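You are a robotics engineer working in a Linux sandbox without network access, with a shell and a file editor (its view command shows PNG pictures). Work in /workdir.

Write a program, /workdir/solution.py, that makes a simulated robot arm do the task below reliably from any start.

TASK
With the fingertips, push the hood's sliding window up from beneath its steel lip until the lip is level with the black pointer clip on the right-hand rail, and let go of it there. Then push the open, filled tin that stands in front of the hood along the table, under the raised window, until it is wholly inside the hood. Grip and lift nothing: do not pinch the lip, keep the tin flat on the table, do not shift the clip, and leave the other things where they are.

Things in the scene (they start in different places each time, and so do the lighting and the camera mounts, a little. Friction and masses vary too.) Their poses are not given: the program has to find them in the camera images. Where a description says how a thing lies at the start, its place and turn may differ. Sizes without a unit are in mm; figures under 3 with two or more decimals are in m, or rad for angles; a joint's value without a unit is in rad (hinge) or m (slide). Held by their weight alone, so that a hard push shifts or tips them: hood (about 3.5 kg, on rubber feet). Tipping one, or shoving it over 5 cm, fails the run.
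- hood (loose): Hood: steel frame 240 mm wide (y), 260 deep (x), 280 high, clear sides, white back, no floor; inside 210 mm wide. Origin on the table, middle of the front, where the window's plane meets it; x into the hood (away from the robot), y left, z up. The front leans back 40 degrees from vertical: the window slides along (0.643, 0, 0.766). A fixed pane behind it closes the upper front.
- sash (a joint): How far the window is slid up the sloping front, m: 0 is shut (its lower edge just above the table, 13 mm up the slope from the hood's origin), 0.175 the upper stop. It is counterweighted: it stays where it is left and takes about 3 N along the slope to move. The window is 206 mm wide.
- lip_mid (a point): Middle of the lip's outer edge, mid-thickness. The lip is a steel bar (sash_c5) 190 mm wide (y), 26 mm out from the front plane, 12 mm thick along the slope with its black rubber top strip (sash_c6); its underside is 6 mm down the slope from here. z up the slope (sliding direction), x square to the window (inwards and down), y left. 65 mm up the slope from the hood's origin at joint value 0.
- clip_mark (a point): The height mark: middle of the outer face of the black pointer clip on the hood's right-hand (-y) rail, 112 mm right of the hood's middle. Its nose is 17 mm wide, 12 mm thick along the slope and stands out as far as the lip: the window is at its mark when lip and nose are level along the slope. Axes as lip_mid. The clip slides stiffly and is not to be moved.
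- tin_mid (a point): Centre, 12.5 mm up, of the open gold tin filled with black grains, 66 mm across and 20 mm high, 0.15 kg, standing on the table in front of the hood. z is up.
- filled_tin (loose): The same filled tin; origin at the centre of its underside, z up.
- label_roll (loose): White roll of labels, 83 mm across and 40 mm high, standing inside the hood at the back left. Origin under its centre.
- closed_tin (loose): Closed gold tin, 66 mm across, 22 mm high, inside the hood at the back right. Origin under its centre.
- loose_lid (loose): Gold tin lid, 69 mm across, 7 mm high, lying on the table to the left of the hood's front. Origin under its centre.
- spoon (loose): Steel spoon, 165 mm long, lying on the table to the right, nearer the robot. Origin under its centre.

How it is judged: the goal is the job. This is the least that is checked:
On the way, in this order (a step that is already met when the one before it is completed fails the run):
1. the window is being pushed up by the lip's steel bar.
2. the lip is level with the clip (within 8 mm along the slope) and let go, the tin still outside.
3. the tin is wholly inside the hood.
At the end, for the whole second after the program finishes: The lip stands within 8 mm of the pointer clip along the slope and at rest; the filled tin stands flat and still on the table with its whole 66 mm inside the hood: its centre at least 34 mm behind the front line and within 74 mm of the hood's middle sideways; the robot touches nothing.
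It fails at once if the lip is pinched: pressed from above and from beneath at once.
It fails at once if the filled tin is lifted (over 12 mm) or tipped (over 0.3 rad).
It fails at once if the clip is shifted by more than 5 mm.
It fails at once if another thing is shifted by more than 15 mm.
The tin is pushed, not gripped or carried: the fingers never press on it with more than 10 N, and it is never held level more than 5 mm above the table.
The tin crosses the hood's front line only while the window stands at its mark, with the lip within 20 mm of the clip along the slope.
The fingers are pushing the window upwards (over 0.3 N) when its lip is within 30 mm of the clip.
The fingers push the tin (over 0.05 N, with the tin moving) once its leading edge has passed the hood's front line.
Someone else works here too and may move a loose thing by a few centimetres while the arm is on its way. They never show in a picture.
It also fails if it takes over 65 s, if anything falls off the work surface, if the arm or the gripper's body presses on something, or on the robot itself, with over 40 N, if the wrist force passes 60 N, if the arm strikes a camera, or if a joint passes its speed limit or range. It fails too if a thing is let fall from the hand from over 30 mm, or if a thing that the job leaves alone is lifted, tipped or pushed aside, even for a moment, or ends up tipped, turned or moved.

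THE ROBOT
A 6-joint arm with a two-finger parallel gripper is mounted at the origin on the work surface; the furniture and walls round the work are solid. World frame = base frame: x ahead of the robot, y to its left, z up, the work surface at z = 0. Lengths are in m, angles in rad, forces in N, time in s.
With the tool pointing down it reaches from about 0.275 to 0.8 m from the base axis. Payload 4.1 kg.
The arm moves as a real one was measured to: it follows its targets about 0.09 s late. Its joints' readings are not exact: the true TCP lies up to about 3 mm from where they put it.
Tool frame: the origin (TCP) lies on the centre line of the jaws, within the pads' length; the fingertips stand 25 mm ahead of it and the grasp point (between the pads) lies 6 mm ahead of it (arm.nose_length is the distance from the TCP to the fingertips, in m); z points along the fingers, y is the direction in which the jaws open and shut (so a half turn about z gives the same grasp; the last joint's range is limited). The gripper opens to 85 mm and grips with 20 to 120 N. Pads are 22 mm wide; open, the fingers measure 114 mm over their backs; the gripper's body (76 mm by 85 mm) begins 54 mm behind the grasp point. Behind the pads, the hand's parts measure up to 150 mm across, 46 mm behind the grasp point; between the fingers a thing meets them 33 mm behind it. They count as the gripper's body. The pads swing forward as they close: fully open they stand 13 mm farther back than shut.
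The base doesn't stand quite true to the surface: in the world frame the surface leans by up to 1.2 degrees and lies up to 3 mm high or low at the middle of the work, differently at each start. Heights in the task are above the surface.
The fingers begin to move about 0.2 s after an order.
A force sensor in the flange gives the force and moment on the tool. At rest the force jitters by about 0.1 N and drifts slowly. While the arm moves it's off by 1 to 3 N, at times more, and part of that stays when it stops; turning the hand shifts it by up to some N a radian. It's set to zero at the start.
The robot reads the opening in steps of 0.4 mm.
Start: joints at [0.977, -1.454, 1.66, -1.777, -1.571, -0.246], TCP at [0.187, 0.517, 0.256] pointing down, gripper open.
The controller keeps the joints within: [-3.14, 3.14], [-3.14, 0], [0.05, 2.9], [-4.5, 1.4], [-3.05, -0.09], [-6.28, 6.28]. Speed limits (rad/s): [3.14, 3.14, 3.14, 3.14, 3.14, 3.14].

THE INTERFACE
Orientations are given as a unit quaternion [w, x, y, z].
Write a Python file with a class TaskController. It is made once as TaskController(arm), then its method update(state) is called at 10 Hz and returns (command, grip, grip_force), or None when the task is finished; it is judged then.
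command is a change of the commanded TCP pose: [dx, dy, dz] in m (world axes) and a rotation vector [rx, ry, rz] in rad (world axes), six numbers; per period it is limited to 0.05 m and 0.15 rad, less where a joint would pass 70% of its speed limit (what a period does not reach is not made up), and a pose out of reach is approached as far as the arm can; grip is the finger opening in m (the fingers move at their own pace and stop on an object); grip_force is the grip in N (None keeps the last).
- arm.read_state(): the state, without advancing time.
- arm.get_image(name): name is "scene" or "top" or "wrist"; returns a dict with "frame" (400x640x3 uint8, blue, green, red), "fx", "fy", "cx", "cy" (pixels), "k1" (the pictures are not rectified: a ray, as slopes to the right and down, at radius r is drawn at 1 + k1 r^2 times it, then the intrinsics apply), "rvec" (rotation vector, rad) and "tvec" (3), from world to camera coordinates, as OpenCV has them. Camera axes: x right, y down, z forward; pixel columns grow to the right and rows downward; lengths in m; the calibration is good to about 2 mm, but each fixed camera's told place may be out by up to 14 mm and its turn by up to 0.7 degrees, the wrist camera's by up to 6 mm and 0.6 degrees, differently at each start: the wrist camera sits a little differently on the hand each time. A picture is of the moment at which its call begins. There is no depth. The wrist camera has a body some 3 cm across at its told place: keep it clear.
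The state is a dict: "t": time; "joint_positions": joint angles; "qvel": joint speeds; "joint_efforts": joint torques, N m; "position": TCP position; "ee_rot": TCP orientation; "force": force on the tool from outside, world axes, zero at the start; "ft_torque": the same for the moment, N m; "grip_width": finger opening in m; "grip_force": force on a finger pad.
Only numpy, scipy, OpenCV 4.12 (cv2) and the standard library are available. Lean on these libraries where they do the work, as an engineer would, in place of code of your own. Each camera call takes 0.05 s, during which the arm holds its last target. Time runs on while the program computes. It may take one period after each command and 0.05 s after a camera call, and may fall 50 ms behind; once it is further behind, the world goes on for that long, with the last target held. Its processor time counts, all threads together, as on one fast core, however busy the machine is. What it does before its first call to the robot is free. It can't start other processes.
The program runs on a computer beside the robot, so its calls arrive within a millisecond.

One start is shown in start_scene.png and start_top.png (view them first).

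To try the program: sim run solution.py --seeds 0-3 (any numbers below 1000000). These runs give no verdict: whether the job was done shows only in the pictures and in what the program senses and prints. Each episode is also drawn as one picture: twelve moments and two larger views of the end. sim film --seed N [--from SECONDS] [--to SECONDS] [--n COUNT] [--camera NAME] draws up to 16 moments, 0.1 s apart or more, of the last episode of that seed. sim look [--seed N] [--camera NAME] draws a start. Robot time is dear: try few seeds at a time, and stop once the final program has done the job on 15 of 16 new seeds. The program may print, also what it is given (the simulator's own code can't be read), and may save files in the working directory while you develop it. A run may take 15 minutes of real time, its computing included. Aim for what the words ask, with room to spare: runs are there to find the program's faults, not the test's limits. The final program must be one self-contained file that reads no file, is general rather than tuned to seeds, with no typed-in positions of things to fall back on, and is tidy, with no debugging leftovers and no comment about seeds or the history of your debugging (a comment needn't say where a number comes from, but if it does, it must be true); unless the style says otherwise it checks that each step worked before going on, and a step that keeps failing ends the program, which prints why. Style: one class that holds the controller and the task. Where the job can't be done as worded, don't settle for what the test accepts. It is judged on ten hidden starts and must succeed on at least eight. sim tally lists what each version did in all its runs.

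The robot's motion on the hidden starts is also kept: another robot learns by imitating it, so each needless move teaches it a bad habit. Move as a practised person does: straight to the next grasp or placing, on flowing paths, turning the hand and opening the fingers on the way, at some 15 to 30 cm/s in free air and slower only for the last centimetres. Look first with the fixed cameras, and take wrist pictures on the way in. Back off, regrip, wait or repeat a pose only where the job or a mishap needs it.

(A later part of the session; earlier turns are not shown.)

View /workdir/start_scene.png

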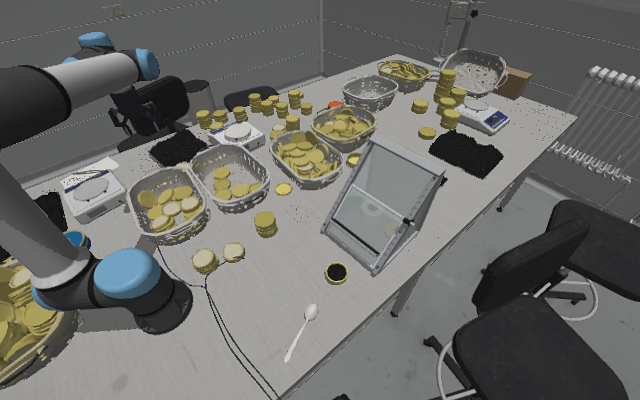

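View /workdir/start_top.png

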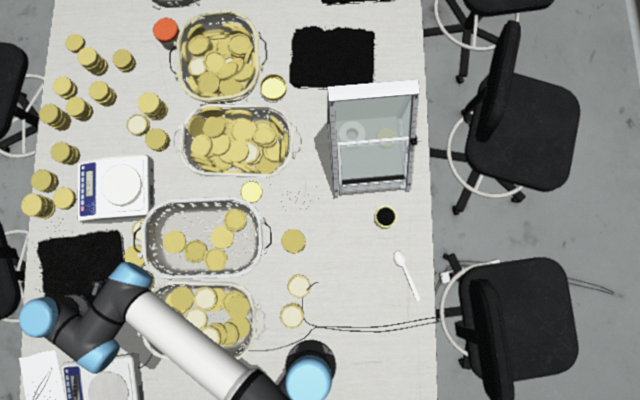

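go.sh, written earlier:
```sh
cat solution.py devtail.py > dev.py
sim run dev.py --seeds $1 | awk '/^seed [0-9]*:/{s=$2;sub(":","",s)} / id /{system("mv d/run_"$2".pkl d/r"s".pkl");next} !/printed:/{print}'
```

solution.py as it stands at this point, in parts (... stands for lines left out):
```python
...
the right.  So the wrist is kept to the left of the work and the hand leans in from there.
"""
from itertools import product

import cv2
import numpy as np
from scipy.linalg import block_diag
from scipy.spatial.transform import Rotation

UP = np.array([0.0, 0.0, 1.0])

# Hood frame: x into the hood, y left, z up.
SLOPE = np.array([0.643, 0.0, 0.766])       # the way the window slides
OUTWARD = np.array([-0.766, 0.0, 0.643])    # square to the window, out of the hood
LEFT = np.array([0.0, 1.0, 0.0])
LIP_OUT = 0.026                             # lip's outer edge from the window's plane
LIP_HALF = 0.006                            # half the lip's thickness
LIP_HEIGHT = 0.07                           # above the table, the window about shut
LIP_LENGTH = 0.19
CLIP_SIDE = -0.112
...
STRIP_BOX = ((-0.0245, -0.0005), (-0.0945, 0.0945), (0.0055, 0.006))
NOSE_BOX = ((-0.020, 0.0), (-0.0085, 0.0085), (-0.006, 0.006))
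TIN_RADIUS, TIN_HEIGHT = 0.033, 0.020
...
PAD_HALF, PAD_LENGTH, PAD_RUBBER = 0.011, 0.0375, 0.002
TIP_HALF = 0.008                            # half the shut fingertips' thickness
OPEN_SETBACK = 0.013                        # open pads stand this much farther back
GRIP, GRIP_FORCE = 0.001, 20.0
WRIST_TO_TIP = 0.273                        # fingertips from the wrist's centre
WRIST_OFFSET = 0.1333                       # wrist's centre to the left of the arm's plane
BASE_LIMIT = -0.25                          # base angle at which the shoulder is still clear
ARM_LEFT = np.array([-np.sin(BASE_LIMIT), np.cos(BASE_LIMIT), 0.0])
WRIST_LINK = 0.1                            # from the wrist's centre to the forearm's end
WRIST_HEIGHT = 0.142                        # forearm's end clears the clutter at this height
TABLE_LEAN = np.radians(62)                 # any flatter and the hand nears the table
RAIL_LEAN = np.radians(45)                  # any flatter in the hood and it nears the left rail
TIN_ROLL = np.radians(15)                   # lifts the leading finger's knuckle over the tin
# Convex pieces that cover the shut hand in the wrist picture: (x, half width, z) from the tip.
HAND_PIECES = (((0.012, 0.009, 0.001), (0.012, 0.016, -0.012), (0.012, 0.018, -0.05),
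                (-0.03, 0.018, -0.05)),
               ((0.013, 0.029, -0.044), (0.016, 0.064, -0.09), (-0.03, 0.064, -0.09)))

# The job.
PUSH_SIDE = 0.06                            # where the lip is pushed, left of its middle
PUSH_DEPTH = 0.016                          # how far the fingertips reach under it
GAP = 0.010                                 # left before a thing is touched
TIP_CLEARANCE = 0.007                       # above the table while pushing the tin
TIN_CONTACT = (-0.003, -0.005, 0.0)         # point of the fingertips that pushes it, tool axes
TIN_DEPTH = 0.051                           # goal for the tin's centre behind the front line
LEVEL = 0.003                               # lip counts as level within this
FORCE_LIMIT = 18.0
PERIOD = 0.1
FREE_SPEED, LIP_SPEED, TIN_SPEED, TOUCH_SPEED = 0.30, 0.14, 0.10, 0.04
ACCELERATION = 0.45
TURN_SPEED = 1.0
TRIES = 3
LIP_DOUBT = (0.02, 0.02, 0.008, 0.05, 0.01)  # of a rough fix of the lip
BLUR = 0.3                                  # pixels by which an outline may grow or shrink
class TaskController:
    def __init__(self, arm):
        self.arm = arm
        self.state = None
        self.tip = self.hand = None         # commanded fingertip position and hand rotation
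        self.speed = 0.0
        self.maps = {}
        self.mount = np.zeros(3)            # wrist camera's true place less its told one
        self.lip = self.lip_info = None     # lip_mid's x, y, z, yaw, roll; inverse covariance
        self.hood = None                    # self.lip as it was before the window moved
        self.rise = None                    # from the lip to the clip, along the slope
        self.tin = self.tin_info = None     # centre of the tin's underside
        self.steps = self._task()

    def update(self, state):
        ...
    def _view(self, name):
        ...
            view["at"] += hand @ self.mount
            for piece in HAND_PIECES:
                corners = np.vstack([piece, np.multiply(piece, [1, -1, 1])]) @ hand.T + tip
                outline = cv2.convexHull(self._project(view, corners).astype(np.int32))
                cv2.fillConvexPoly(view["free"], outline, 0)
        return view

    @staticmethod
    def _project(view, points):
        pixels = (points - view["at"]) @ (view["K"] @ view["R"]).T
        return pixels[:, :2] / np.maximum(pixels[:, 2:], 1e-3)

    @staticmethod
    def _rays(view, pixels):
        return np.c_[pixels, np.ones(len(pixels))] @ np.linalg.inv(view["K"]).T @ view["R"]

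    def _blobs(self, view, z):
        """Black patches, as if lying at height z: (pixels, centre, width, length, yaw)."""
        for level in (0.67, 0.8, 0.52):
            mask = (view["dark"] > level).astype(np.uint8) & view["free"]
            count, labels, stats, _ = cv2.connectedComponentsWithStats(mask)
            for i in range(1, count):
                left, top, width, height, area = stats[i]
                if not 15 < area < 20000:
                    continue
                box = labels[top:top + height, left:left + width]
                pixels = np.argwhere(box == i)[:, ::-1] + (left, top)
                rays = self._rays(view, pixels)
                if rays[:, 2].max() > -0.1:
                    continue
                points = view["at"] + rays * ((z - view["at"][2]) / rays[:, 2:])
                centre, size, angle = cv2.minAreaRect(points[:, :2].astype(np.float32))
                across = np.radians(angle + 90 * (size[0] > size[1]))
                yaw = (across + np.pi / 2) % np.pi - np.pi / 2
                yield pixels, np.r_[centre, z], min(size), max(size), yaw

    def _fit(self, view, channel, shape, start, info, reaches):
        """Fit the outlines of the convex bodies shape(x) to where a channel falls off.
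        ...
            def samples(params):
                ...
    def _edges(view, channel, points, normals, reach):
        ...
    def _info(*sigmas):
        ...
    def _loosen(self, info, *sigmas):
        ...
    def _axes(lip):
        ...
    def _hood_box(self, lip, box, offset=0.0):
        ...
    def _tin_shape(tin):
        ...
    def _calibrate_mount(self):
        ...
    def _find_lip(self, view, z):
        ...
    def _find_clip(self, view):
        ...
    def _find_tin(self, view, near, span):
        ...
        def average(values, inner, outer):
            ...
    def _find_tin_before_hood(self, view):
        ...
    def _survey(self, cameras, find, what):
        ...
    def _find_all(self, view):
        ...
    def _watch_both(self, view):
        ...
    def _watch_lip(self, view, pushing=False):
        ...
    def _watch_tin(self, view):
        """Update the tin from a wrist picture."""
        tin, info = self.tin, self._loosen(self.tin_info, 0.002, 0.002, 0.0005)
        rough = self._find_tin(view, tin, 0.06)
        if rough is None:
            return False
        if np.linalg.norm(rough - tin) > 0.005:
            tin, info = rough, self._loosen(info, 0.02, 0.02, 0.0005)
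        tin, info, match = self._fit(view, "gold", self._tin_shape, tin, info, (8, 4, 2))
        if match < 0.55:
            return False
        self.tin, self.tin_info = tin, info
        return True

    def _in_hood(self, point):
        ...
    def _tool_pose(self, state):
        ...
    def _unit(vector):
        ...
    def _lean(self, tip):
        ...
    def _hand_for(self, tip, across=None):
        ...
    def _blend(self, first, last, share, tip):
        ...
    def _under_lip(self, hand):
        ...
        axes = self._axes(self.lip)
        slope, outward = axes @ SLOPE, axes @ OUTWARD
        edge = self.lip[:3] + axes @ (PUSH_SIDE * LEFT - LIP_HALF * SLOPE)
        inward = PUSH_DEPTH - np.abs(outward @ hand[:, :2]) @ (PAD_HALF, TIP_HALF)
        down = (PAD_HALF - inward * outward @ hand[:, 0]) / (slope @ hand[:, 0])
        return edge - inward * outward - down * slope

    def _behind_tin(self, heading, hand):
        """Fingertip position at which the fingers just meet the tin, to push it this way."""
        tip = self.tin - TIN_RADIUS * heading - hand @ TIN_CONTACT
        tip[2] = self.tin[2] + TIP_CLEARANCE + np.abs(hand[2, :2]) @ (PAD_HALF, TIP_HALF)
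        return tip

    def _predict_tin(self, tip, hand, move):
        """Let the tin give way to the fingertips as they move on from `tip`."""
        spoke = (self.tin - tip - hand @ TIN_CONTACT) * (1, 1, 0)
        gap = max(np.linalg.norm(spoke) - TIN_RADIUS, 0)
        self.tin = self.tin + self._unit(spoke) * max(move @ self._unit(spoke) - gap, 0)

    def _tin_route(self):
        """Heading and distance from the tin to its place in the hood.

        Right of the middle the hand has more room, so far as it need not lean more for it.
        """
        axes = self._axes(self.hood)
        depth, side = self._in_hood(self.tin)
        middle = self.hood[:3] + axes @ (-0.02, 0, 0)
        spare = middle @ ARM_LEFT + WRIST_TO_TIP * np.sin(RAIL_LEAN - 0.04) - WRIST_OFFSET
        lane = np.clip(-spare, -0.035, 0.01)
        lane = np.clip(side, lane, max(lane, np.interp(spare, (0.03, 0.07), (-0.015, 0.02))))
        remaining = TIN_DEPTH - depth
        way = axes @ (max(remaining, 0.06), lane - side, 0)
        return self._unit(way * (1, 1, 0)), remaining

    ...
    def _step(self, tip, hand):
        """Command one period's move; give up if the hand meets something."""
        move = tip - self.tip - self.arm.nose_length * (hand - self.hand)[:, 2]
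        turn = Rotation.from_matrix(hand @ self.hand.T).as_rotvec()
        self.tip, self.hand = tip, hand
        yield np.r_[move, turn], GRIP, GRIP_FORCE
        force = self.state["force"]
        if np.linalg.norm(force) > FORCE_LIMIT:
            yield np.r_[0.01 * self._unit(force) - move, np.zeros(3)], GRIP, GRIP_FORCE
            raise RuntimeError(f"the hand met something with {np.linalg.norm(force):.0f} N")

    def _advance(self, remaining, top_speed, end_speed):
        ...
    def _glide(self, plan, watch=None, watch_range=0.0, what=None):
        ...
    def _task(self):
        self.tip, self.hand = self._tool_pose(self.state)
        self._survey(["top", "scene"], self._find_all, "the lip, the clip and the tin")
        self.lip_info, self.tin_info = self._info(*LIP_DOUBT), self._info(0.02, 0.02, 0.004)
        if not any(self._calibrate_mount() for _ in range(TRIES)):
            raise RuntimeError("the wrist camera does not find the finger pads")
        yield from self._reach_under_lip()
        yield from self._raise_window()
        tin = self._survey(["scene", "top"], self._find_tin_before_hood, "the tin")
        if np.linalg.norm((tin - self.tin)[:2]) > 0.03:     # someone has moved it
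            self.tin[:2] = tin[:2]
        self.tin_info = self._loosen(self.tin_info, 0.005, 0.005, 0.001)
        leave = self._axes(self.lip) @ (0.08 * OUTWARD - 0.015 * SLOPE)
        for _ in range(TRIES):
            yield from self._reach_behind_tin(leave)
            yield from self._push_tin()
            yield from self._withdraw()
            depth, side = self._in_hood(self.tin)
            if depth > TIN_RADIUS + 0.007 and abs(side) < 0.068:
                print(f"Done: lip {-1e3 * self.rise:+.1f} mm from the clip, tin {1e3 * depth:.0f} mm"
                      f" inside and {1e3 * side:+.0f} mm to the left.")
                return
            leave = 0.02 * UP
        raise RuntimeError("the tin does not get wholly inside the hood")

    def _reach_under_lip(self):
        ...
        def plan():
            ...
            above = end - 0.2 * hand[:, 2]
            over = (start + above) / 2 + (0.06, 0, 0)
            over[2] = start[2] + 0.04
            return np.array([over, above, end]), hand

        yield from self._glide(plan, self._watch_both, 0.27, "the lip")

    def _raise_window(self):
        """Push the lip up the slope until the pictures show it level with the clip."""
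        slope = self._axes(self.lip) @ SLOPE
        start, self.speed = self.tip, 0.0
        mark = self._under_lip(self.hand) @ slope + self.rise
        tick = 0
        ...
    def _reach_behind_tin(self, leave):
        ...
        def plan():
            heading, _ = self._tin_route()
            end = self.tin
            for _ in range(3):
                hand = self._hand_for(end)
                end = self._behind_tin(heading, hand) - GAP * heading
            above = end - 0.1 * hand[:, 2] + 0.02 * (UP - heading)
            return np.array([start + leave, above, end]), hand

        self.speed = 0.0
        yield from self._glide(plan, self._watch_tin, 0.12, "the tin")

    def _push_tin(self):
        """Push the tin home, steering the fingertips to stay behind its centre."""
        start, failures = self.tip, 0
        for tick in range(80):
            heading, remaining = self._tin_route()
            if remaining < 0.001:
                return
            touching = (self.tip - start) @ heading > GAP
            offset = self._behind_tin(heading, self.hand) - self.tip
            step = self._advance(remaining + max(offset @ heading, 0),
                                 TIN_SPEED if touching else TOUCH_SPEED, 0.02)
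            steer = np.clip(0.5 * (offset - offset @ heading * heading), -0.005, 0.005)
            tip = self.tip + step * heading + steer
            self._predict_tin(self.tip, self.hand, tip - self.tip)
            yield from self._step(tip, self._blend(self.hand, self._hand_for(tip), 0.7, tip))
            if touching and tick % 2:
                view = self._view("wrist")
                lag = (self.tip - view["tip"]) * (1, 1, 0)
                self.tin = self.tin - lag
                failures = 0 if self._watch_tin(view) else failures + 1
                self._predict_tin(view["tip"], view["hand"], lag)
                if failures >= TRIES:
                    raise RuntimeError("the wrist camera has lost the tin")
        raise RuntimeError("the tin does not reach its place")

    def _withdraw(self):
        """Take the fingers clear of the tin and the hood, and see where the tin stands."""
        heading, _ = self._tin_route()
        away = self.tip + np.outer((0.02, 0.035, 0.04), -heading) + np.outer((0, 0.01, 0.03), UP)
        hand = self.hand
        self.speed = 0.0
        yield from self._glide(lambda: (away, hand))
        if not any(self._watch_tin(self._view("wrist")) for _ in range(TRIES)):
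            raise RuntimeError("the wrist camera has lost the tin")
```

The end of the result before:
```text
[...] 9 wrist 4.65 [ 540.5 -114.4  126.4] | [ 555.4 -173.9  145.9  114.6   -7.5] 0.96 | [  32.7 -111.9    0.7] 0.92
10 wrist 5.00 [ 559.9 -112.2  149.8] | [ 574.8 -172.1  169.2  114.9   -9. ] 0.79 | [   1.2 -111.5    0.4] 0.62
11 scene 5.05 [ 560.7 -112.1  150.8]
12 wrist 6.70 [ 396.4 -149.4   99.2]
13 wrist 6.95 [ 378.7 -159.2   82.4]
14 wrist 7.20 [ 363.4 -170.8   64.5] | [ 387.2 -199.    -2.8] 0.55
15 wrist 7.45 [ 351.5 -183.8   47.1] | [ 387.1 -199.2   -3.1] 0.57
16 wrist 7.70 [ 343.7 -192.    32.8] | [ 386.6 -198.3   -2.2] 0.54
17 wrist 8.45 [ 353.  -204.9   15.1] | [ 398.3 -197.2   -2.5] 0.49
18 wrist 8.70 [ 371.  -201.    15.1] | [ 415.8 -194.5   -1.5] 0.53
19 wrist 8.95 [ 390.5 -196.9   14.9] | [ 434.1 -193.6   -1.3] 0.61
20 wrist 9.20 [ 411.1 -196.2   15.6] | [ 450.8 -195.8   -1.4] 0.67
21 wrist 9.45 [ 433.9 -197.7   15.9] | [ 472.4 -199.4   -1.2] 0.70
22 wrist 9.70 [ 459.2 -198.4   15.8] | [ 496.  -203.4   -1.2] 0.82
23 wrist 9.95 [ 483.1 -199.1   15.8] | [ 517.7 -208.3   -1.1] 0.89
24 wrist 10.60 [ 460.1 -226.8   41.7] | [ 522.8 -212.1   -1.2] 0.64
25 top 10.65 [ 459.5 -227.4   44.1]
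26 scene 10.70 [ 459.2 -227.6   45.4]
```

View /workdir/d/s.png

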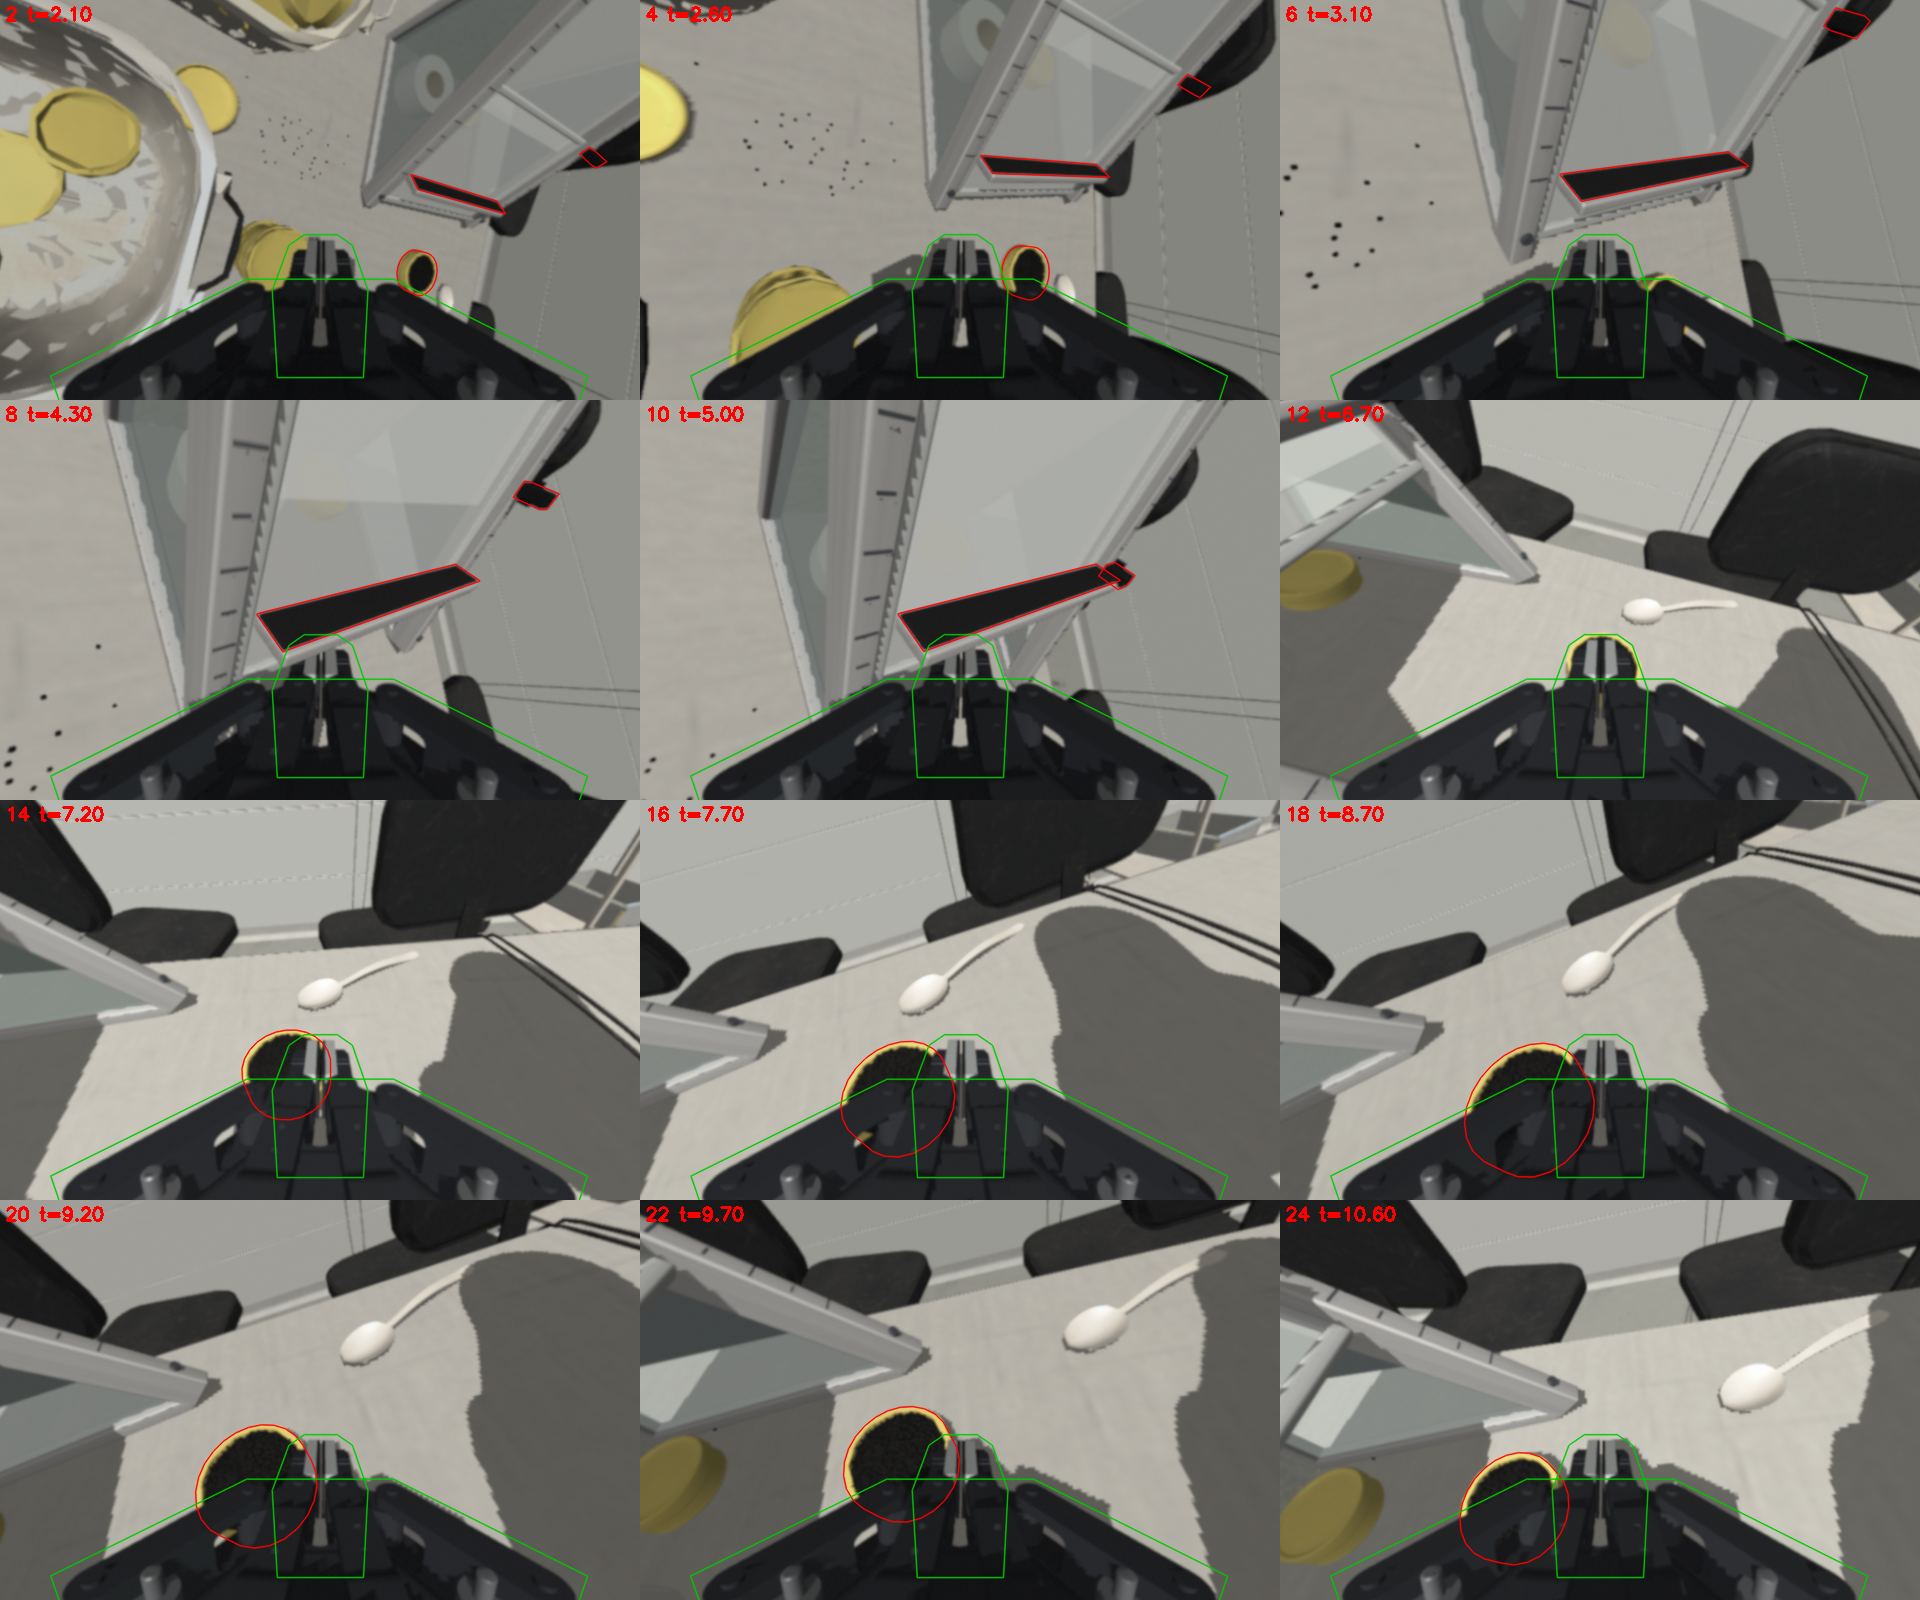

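```bash
cd /workdir; cat > tr.py <<'E'
import pickle,sys,numpy as np
from solution import *
np.set_printoptions(precision=1,suppress=True,linewidth=200)
for sd in sys.argv[1:]:
  D=pickle.load(open(f'd/r{sd}.pkl','rb'));T={round(k['st']['t'],2):k['ph'] for k in D['ticks']};L={round(i['st']['t'],2):i for i in D['log']}
  hood=[f['x'] for i in D['log'] if T.get(round(i['st']['t'],2))=='_reach_under_lip' for f in i['fits'] if len(f['x'])==5][-1]
  c=TaskController(None);c.hood=hood;print('seed',sd,hood*1e3)
  for k in D['ticks']:
    s=k['st'];tip,R=s['position'],Rotation.from_quat(s['ee_rot'],scalar_first=True).as_matrix();tip=tip+.025*R[:,2]
    if k['ph'] in('_push_tin','_withdraw','') or (k['ph']=='_reach_behind_tin' and tip[2]<.06):
      im=L.get(round(s['t'],2));f=im['fits'][0] if im and im['fits'] else None
      print(f"{s['t']:.2f} {k['ph'][:6]} q1 {s['joint_positions'][0]:.3f} lean {np.degrees(np.arcsin(-R[:,2]@ARM_LEFT)):.0f}",np.array(c._in_hood(tip*(1,1,0)))*1e3,round(tip[2]*1e3,1),s['force'],*([np.array(c._in_hood(f['x']))*1e3,round(f['x'][2]*1e3,1),round(f['match'],2)] if f else []))
E
python3 tr.py 1 2 3
```

```text
seed 1 [ 568.  -106.4   76.4 -111.3   -6.6]
6.60 _reach q1 -0.218 lean 16 [-130.5   52.8] 51.5 [-8.1  6.1 -1. ]
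6.70 _reach q1 -0.231 lean 16 [-131.3   49.7] 37.7 [-9.3  4.6 -1.1] [-80.7  40.6] 0.7 0.93
6.85 _reach q1 -0.242 lean 16 [-129.7   46.2] 24.7 [-8.2  6.7 -1.4]
6.95 _reach q1 -0.248 lean 16 [-127.6   44. ] 17.6 [-8.5  6.4 -1.4]
7.05 _push_ q1 -0.251 lean 16 [-126.4   42.7] 13.5 [-7.5  5.8 -2.2]
7.15 _push_ q1 -0.252 lean 16 [-125.    42.4] 12.9 [-8.6  6.5 -1.5]
7.25 _push_ q1 -0.252 lean 16 [-121.4   41.8] 12.9 [-8.6  6.  -1.8]
7.35 _push_ q1 -0.252 lean 16 [-117.5   41.2] 13.0 [-9.   5.8 -1.7]
7.45 _push_ q1 -0.252 lean 16 [-112.3   40.4] 12.9 [-9.   6.4 -1.6] [-72.7  40.2] 0.7 0.9
7.60 _push_ q1 -0.251 lean 16 [-103.3   39.2] 12.9 [-9.3  6.5 -2.1]
7.70 _push_ q1 -0.251 lean 16 [-94.1  38.1] 13.0 [-8.7  5.8 -1.7] [-55.   41.1] 0.6 0.92
7.85 _push_ q1 -0.251 lean 16 [-83.3  37.4] 12.8 [-9.9  6.6 -1.6]
7.95 _push_ q1 -0.250 lean 16 [-73.7  37.9] 12.9 [-8.   6.  -1.3] [-35.5  44.1] 0.5 0.87
8.10 _push_ q1 -0.249 lean 15 [-62.4  38.9] 12.7 [-10.   6.  -1.]
8.20 _push_ q1 -0.248 lean 15 [-52.1  40.8] 12.6 [-8.7  6.7 -1.9] [-14.4  48.3] 0.5 0.84
8.35 _push_ q1 -0.248 lean 14 [-39.7  42.4] 12.4 [-10.2   5.9  -1.3]
8.45 _push_ q1 -0.248 lean 13 [-28.   43.5] 12.3 [-8.2  5.9 -1.7] [10.2 52.1] -0.0 0.88
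8.60 _push_ q1 -0.249 lean 13 [-14.2  44.5] 12.0 [-10.1   6.7  -1.4]
8.70 _push_ q1 -0.249 lean 12 [-2.1 45.1] 11.8 [-8.8  5.5 -1.3] [36.3 54.7] -0.5 0.85
8.85 _withd q1 -0.249 lean 11 [11.  46.3] 11.4 [-9.4  5.1  0.3]
8.95 _withd q1 -0.247 lean 11 [16.3 48.3] 11.4 [-7.5  4.8 -0.9]
9.05 _withd q1 -0.243 lean 11 [12.6 51.4] 11.6 [-6.8  4.9 -1.6]
9.15 _withd q1 -0.235 lean 11 [ 4.7 56.4] 14.1 [-7.1  4.9 -1.3]
9.25 _withd q1 -0.225 lean 11 [-4.7 62.2] 20.5 [-7.4  5.6 -1.8]
9.35 _withd q1 -0.217 lean 11 [-11.4  66.6] 29.7 [-8.3  5.2 -1.5]
9.45  q1 -0.214 lean 11 [-14.5  68.6] 37.2 [-8.1  5.6 -1.3] [54.7 58.9] -0.8 0.78
seed 2 [ 494.8 -179.3   74.   110.4   -0.1]
7.35 _reach q1 -0.186 lean 62 [-109.5   16.7] 54.7 [-3.4  2.7  0. ]
7.45 _reach q1 -0.204 lean 62 [-114.8   11.4] 47.1 [-2.8  1.5 -0.8] [-78.6  -7.9] -3.1 0.57
7.60 _reach q1 -0.219 lean 62 [-119.6    7. ] 39.8 [-2.4  1.9  0.4]
7.70 _reach q1 -0.231 lean 62 [-123.5    4.1] 32.8 [-2.7  2.7 -0.7] [-79.7  -6.9] -2.2 0.54
7.85 _reach q1 -0.251 lean 62 [-126.9   -2.1] 24.5 [-3.4  2.  -0.4]
7.95 _reach q1 -0.265 lean 62 [-128.4   -7.1] 19.1 [-3.2  1.8 -0.6]
8.05 _push_ q1 -0.275 lean 62 [-129.3  -10.6] 15.9 [-2.7  2.1 -0.8]
8.15 _push_ q1 -0.275 lean 62 [-128.4  -11.2] 15.1 [-3.1  1.8 -0.6]
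8.25 _push_ q1 -0.271 lean 62 [-124.8  -10.9] 15.2 [-3.9  2.  -0.4]
8.35 _push_ q1 -0.266 lean 62 [-120.8  -10.5] 15.2 [-3.7  1.9 -0.4]
8.45 _push_ q1 -0.260 lean 62 [-115.6   -9.9] 15.1 [-3.6  1.1 -0.5] [-67.7  -7.2] -2.5 0.49
8.60 _push_ q1 -0.251 lean 62 [-106.4   -8.9] 15.2 [-3.8  1.5 -1. ]
8.70 _push_ q1 -0.248 lean 60 [-97.3  -7.9] 15.1 [-3.6  1.6 -0.8] [-50.9  -6.4] -1.5 0.53
8.85 _push_ q1 -0.246 lean 59 [-86.7  -6.8] 15.0 [-4.5  1.6 -0.2]
8.95 _push_ q1 -0.246 lean 57 [-77.5  -6. ] 14.9 [-4.6  1.7 -0.8] [-32.7  -7.5] -1.3 0.61
9.10 _push_ q1 -0.247 lean 56 [-66.6  -5.9] 15.0 [-4.5  1.8 -0.6]
9.20 _push_ q1 -0.248 lean 55 [-56.9  -7.6] 15.6 [-3.6  2.  -1.7] [-16.2 -11.5] -1.4 0.67
9.35 _push_ q1 -0.249 lean 54 [-45.2  -9.6] 15.9 [-4.   2.2 -0.6]
9.45 _push_ q1 -0.252 lean 53 [-34.4 -11.5] 15.9 [-3.4  1.8 -1.1] [  4.7 -17.4] -1.2 0.7
9.60 _push_ q1 -0.261 lean 50 [-21.5 -13.6] 15.8 [-4.1  0.9 -1.2]
9.70 _push_ q1 -0.271 lean 48 [ -9.4 -15. ] 15.8 [-3.6  0.8 -0.2] [ 27.7 -24. ] -1.2 0.82
9.85 _push_ q1 -0.279 lean 46 [  4.6 -16.5] 15.8 [-4.8  1.4 -0.9]
9.95 _withd q1 -0.280 lean 45 [ 14.4 -18.4] 15.8 [-3.8  1.7 -0.8] [ 48.5 -31.4] -1.1 0.89
10.10 _withd q1 -0.286 lean 45 [ 18.9 -22.2] 15.9 [-2.9  1.7 -1.1]
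10.20 _withd q1 -0.295 lean 45 [ 14.9 -25.3] 16.4 [-2.9  1.4 -0.8]
10.30 _withd q1 -0.309 lean 46 [  7.2 -30.5] 18.9 [-2.1  1.4 -1.7]
10.40 _withd q1 -0.326 lean 47 [ -1.9 -36.7] 25.2 [-3.5  1.4 -1.6]
10.50 _withd q1 -0.337 lean 47 [ -8.6 -41.3] 34.2 [-3.5  1.3 -0.9]
10.60  q1 -0.342 lean 48 [-11.6 -43.4] 41.7 [-3.3  1.3 -0.9] [ 53.3 -35.6] -1.2 0.64
seed 3 [ 582.5 -128.7   64.7   27.7    6.7]
7.10 _reach q1 -0.186 lean 41 [-130.4   -2.1] 55.6 [-0.9 -1.3  0.8] [-81.8 -33.4] -2.5 0.92
7.25 _reach q1 -0.207 lean 42 [-134.8  -12.8] 41.2 [-1.6 -1.1  1.7]
7.35 _reach q1 -0.223 lean 43 [-135.3  -21.8] 30.2 [-2.1 -1.7  0.6]
7.45 _reach q1 -0.237 lean 44 [-134.1  -29.1] 21.4 [-1.8 -1.6  0.6]
7.55 _push_ q1 -0.247 lean 44 [-133.   -33.5] 16.2 [-1.4 -2.1  0.1]
7.65 _push_ q1 -0.250 lean 44 [-131.3  -35.1] 14.4 [-2.1 -2.1  0.7]
7.75 _push_ q1 -0.250 lean 44 [-127.6  -35.3] 14.3 [-2.2 -1.8  0.4]
7.85 _push_ q1 -0.250 lean 43 [-123.6  -35.3] 14.3 [-2.3 -2.5  0.7]
7.95 _push_ q1 -0.250 lean 43 [-118.3  -35.4] 14.3 [-3.4 -1.8  1.4] [-78.1 -33.7] -2.1 0.77
8.10 _push_ q1 -0.249 lean 42 [-109.2  -35.5] 14.3 [-3.2 -2.   1. ]
8.20 _push_ q1 -0.249 lean 42 [-100.   -35.8] 14.5 [-3.3 -2.3  0.9] [-60.3 -35.2] -1.8 0.81
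8.35 _push_ q1 -0.249 lean 41 [-89.3 -36.3] 14.6 [-3.  -1.9  1.3]
8.45 _push_ q1 -0.249 lean 41 [-80.  -37.2] 14.7 [-2.8 -2.   1.1] [-40.7 -37.8] -1.5 0.83
8.60 _push_ q1 -0.249 lean 40 [-69.2 -38.4] 14.8 [-3.1 -1.6  1.3]
8.70 _push_ q1 -0.250 lean 40 [-59.9 -40. ] 14.9 [-2.8 -1.8  1.2] [-20.7 -41.1] -1.4 0.86
8.85 _push_ q1 -0.250 lean 39 [-49.  -41.9] 15.0 [-3.5 -1.7  1.1]
8.95 _push_ q1 -0.250 lean 39 [-39.4 -43.9] 15.1 [-2.4 -2.   1.3] [ -0.3 -44.8] -1.2 0.86
9.10 _push_ q1 -0.250 lean 39 [-28.3 -46.2] 15.2 [-2.7 -1.5  1.1]
9.20 _push_ q1 -0.250 lean 39 [-18.5 -48.2] 15.3 [-2.7 -2.   1.2] [ 20.5 -48.2] -0.9 0.87
9.35 _push_ q1 -0.250 lean 38 [ -7.1 -50.4] 15.3 [-3.8 -1.8  1.1]
9.45 _push_ q1 -0.250 lean 38 [  2.3 -52.4] 15.5 [-2.9 -2.4  1.5] [ 40.9 -51.1] -0.4 0.86
9.60 _withd q1 -0.251 lean 38 [ 10.6 -55. ] 15.6 [-2.9 -1.7  1.3]
9.70 _withd q1 -0.251 lean 39 [ 12.1 -57.6] 16.0 [-1.4 -2.1  0.7]
9.80 _withd q1 -0.251 lean 40 [  7.4 -59.4] 16.5 [-1.1 -1.7  0.7]
9.90 _withd q1 -0.251 lean 41 [ -1.5 -61.9] 18.9 [-0.9 -2.3  0.5]
10.00 _withd q1 -0.251 lean 43 [-12.2 -64.7] 25.2 [-1.3 -2.  -0.9]
10.10 _withd q1 -0.251 lean 44 [-19.8 -66.8] 34.3 [-1.2 -1.6  0. ]
10.20  q1 -0.251 lean 44 [-23.4 -67.8] 41.8 [-1.8 -2.   0.5] [ 50.6 -52.9] -0.1 0.73
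```

```bash
cd /workdir; python3 - <<'E'
s=open('solution.py').read()
def rep(a,b):
    global s
    assert s.count(a)==1,(s.count(a),a); s=s.replace(a,b)
def between(a,b,new):
    global s
    i=s.index(a);j=s.index(b,i);s=s[:i]+new+s[j:]
rep("TIN_CONTACT = (-0.003, -0.005, 0.0)         # point of the fingertips that pushes it, tool axes\n","")
rep("# Convex pieces",'''# Points on the backs of the shut pads, from the tip in tool axes.
PAD_BACKS = np.array(list(product(np.linspace(-0.01, 0.01, 11), (-0.006, 0.006),
                                  np.linspace(-0.022, -0.002, 11))))
# Convex pieces''')
between("    def _behind_tin","    def _tin_route",'''    @staticmethod
    def _tin_contact(hand):
        """The fingertips' height for pushing the tin, and their points that lie below its rim."""
        height = TIP_CLEARANCE + np.abs(hand[2, :2]) @ (PAD_HALF, TIP_HALF)
        points = PAD_BACKS @ hand.T
        return height, points[points[:, 2] + height < TIN_HEIGHT - 0.001] * (1, 1, 0)

    def _behind_tin(self, heading, hand):
        """Fingertip position at which the fingers just meet the tin, to push it this way."""
        height, points = self._tin_contact(hand)
        foremost = softmax(points @ heading / 0.0007) @ points
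        return self.tin - TIN_RADIUS * heading - foremost + height * UP

    def _predict_tin(self, tip, hand, move):
        """Let the tin give way to the fingertips as they move on from `tip`."""
        spokes = (self.tin - tip - self._tin_contact(hand)[1]) * (1, 1, 0)
        lengths = np.linalg.norm(spokes, axis=1)
        normal = spokes[lengths.argmin()] / lengths.min()
        self.tin = self.tin + normal * max(move @ normal - max(lengths.min() - TIN_RADIUS, 0), 0)

''')
rep("from scipy.spatial.transform import Rotation\n","from scipy.spatial.transform import Rotation\nfrom scipy.special import softmax\n")
rep("max(remaining, 0.06)","max(remaining, 0.07)")
rep("np.clip(0.5 * (offset","np.clip(0.8 * (offset")
rep("if match < 0.55:","if match < 0.4:")
rep("TIN_DEPTH = 0.051","TIN_DEPTH = 0.050")
rep("FORCE_LIMIT = 18.0","FORCE_LIMIT = 12.0                          # a sudden change of force that means a collision")
rep("""        force = self.state["force"]
""","""        force = self.state["force"] - self.force_zero
        self.force_zero += 0.1 * force
""")
rep("        self.maps = {}\n","        self.force_zero = np.zeros(3)       # follows the force sensor's drift\n        self.maps = {}\n")
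between("        heading, _ = self._tin_route()\n        away","        self.speed = 0.0\n        yield from self._glide(lambda",'''        hand = self.hand
        away = (self.tip - np.outer((0.015, 0.03, 0.04), self._axes(self.hood)[:, 0])
                - np.outer((0.0, 0.01, 0.03), hand[:, 2]))
''')
open('solution.py','w').write(s)
E
cat > sm.py <<'E'
import pickle,sys,numpy as np,cv2
from solution import *
np.set_printoptions(precision=0,suppress=True,linewidth=220)
F=[]
for sd in sys.argv[1:]:
  D=pickle.load(open(f'd/r{sd}.pkl','rb'));T={round(k['st']['t'],2):k['ph'] for k in D['ticks']};ph=lambda i:T.get(round(i['st']['t'],2))
  H=[f['x'] for i in D['log'] if ph(i)=='_reach_under_lip' for f in i['fits'] if len(f['x'])==5 and f['match']>.75];c=TaskController(None);c.hood=H[-1]
  tins=[(ph(i),i['fits'][0]) for i in D['log'] if i['fits'] and len(i['fits'][0]['bodies'][0])==48]
  f=np.array([k['st']['force'] for k in D['ticks']]);cl=[i['fits'][1] for i in D['log'] if ph(i) in('_raise_window','_reach_behind_tin') and len(i['fits'])==2]
  print(sd,'hood',H[-1][:4]*1e3,'moved',(H[-1]-H[0])[:3]*1e3,'q1 %.3f dF %.1f'%(min(k['st']['joint_positions'][0] for k in D['ticks']),np.linalg.norm(np.diff(f,axis=0),axis=1).max()),'clip',[(round(q['x'][0]*1e3),round(float(q['match']),1)) for q in cl],'dt %.2f'%np.diff([k['st']['t'] for k in D['ticks']]).max())
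  print('    tin',*[f"{p[7:8] if p.startswith('_reach') else p[1:2].upper()}{np.r_[c._in_hood(q['x']),q['x'][2]]*1e3}".replace('.','').replace('  ',' ').replace('[ ','[') for p,q in tins])
  a,b=D['log'][0]['frame'],D['log'][-2]['frame'];s=D['log'][-1]['frame']
  F.append(np.hstack([cv2.resize(x,(400,400),interpolation=cv2.INTER_CUBIC) for x in(a[80:300,240:460],b[80:300,240:460],s[140:320,280:460])]));cv2.putText(F[-1],sd,(5,25),0,.8,(0,0,255),2)
F=[cv2.resize(f,(990,330)) for f in F]
if len(F)%2:F.append(F[0]*0)
cv2.imwrite('d/s.png',np.vstack([np.hstack(F[i:i+2]) for i in range(0,len(F),2)]))
E
bash go.sh 1-2; bash go.sh 8-11; python3 sm.py 1 2 8 9 10 11
```

View /workdir/d/s.png

```text
seed 1: ran (11.15 s)
  peaks (forces smoothed over 0.04 s; joint_speed as a share of its limit): {'wrist_N': 4.56, 'joint_speed': 0.34}
    Done: lip -0.4 mm from the clip, tin 49 mm inside and +19 mm to the left.
seed 2: ran (10.35 s)
  peaks (forces smoothed over 0.04 s; joint_speed as a share of its limit): {'wrist_N': 6.71, 'joint_speed': 0.42}
    Stopped at 8.9 s: the wrist camera has lost the tin
seed 1 drawn, picture: /workdir/pics/film_53_1.png
seed 2 drawn, picture: /workdir/pics/film_53_2.png
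2 run
seed 8: ran (10.0 s)
  peaks (forces smoothed over 0.04 s; joint_speed as a share of its limit): {'wrist_N': 4.38, 'joint_speed': 0.39}
    Stopped at 8.6 s: the wrist camera has lost the tin
seed 9: ran (12.15 s)
  peaks (forces smoothed over 0.04 s; joint_speed as a share of its limit): {'wrist_N': 4.68, 'joint_speed': 0.41}
    Done: lip +0.4 mm from the clip, tin 51 mm inside and +6 mm to the left.
seed 10: ran (11.95 s)
  peaks (forces smoothed over 0.04 s; joint_speed as a share of its limit): {'wrist_N': 4.78, 'joint_speed': 0.38}
    Done: lip -0.0 mm from the clip, tin 50 mm inside and -29 mm to the left.
seed 11: ran (11.9 s)
  peaks (forces smoothed over 0.04 s; joint_speed as a share of its limit): {'wrist_N': 8.06, 'joint_speed': 0.38}
    Done: lip +0.0 mm from the clip, tin 49 mm inside and -20 mm to the left.
seed 8 drawn, picture: /workdir/pics/film_57_8.png
seed 9 drawn, picture: /workdir/pics/film_57_9.png
seed 10 drawn, picture: /workdir/pics/film_57_10.png
seed 11 drawn, picture: /workdir/pics/film_57_11.png
4 run
1 hood [ 568. -106.   76. -111.] moved [ 3. -4. -1.] q1 -0.252 dF 3.0 clip [(111, 0.0), (73, 0.6), (31, 0.5), (2, 0.4)] dt 0.20
    tin u[-77 39 -2] u[-72 35 -7] u[-71 36 -8] b[-79 40 -1] b[-79 41 -0] b[-80 41  0] P[-77 40  1] P[-59 37  1] P[-39 33  1] P[-19 30  0] P[1 26 0] P[21 23 -0] P[40 20 -1] [49 19 -1]
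2 hood [ 495. -179.   74.  110.] moved [1. 2. 0.] q1 -0.331 dF 5.4 clip [(115, 0.7), (75, 0.8), (33, 0.9), (1, 0.6)] dt 0.20
    tin u[-81 -7  0] u[-78 -14 -5] u[-76 -19 -9] u[-75 -18 -10] b[-72 -13 -10] b[-74 -12 -8]
8 hood [ 504. -175.   80.   81.] moved [ 2.  2. -0.] q1 -0.326 dF 3.8 clip [(92, 0.7), (52, 0.9), (4, 0.8)] dt 0.20
    tin u[-83 -34 -5] u[-83 -24 -5] u[-81 -26 -9] b[-77 -19 -8] b[-79 -18 -6]
9 hood [ 547. -261.   79.  -90.] moved [-1.  4.  3.] q1 -0.388 dF 3.6 clip [(100, 0.8), (59, 0.8), (19, 0.9), (2, 0.6)] dt 0.20
    tin u[-82  9  3] u[-83 10  4] u[-82 11  4] b[-86 12  5] b[-89 13  6] b[-87 12  4] P[-85 12  4] P[-67 10  4] P[-47  8  4] P[-27  6  4] P[-9 6 4] P[11 5 3] P[31 6 2] W[47 6 2] [51 6 1]
10 hood [ 519. -138.   80.  -70.] moved [-0.  0.  4.] q1 -0.251 dF 3.5 clip [(100, 0.7), (60, 0.8), (19, 0.8), (2, 0.6)] dt 0.20
    tin u[-92 -33  1] u[-92 -33  1] u[-91 -34  1] b[-93 -35  2] b[-95 -34  3] b[-97 -33  4] b[-97 -33  4] P[-95 -33  4] P[-77 -33  4] P[-57 -33  3] P[-38 -32  3] P[-18 -32  3] P[2 -31  3] P[22 -30  2] P[41 -29  2] [50 -29  1]
11 hood [ 538. -103.   66. -142.] moved [ 3.  1. -3.] q1 -0.252 dF 6.3 clip [(129, 0.0), (88, 0.0), (50, 0.6), (2, 0.4)] dt 0.20
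    tin u[-97 -38  1] u[-95 -38 -0] u[-93 -38 -1] u[-93 -37 -2] b[-99 -35  1] b[-100 -35  1] b[-99 -36  0] P[-96 -36 -1] P[-78 -35 -1] P[-58 -33 -1] P[-38 -30 -1] P[-18 -28 -1] P[2 -26 -1] P[22 -24 -1] P[41 -21 -1] [49 -20 -1]
```

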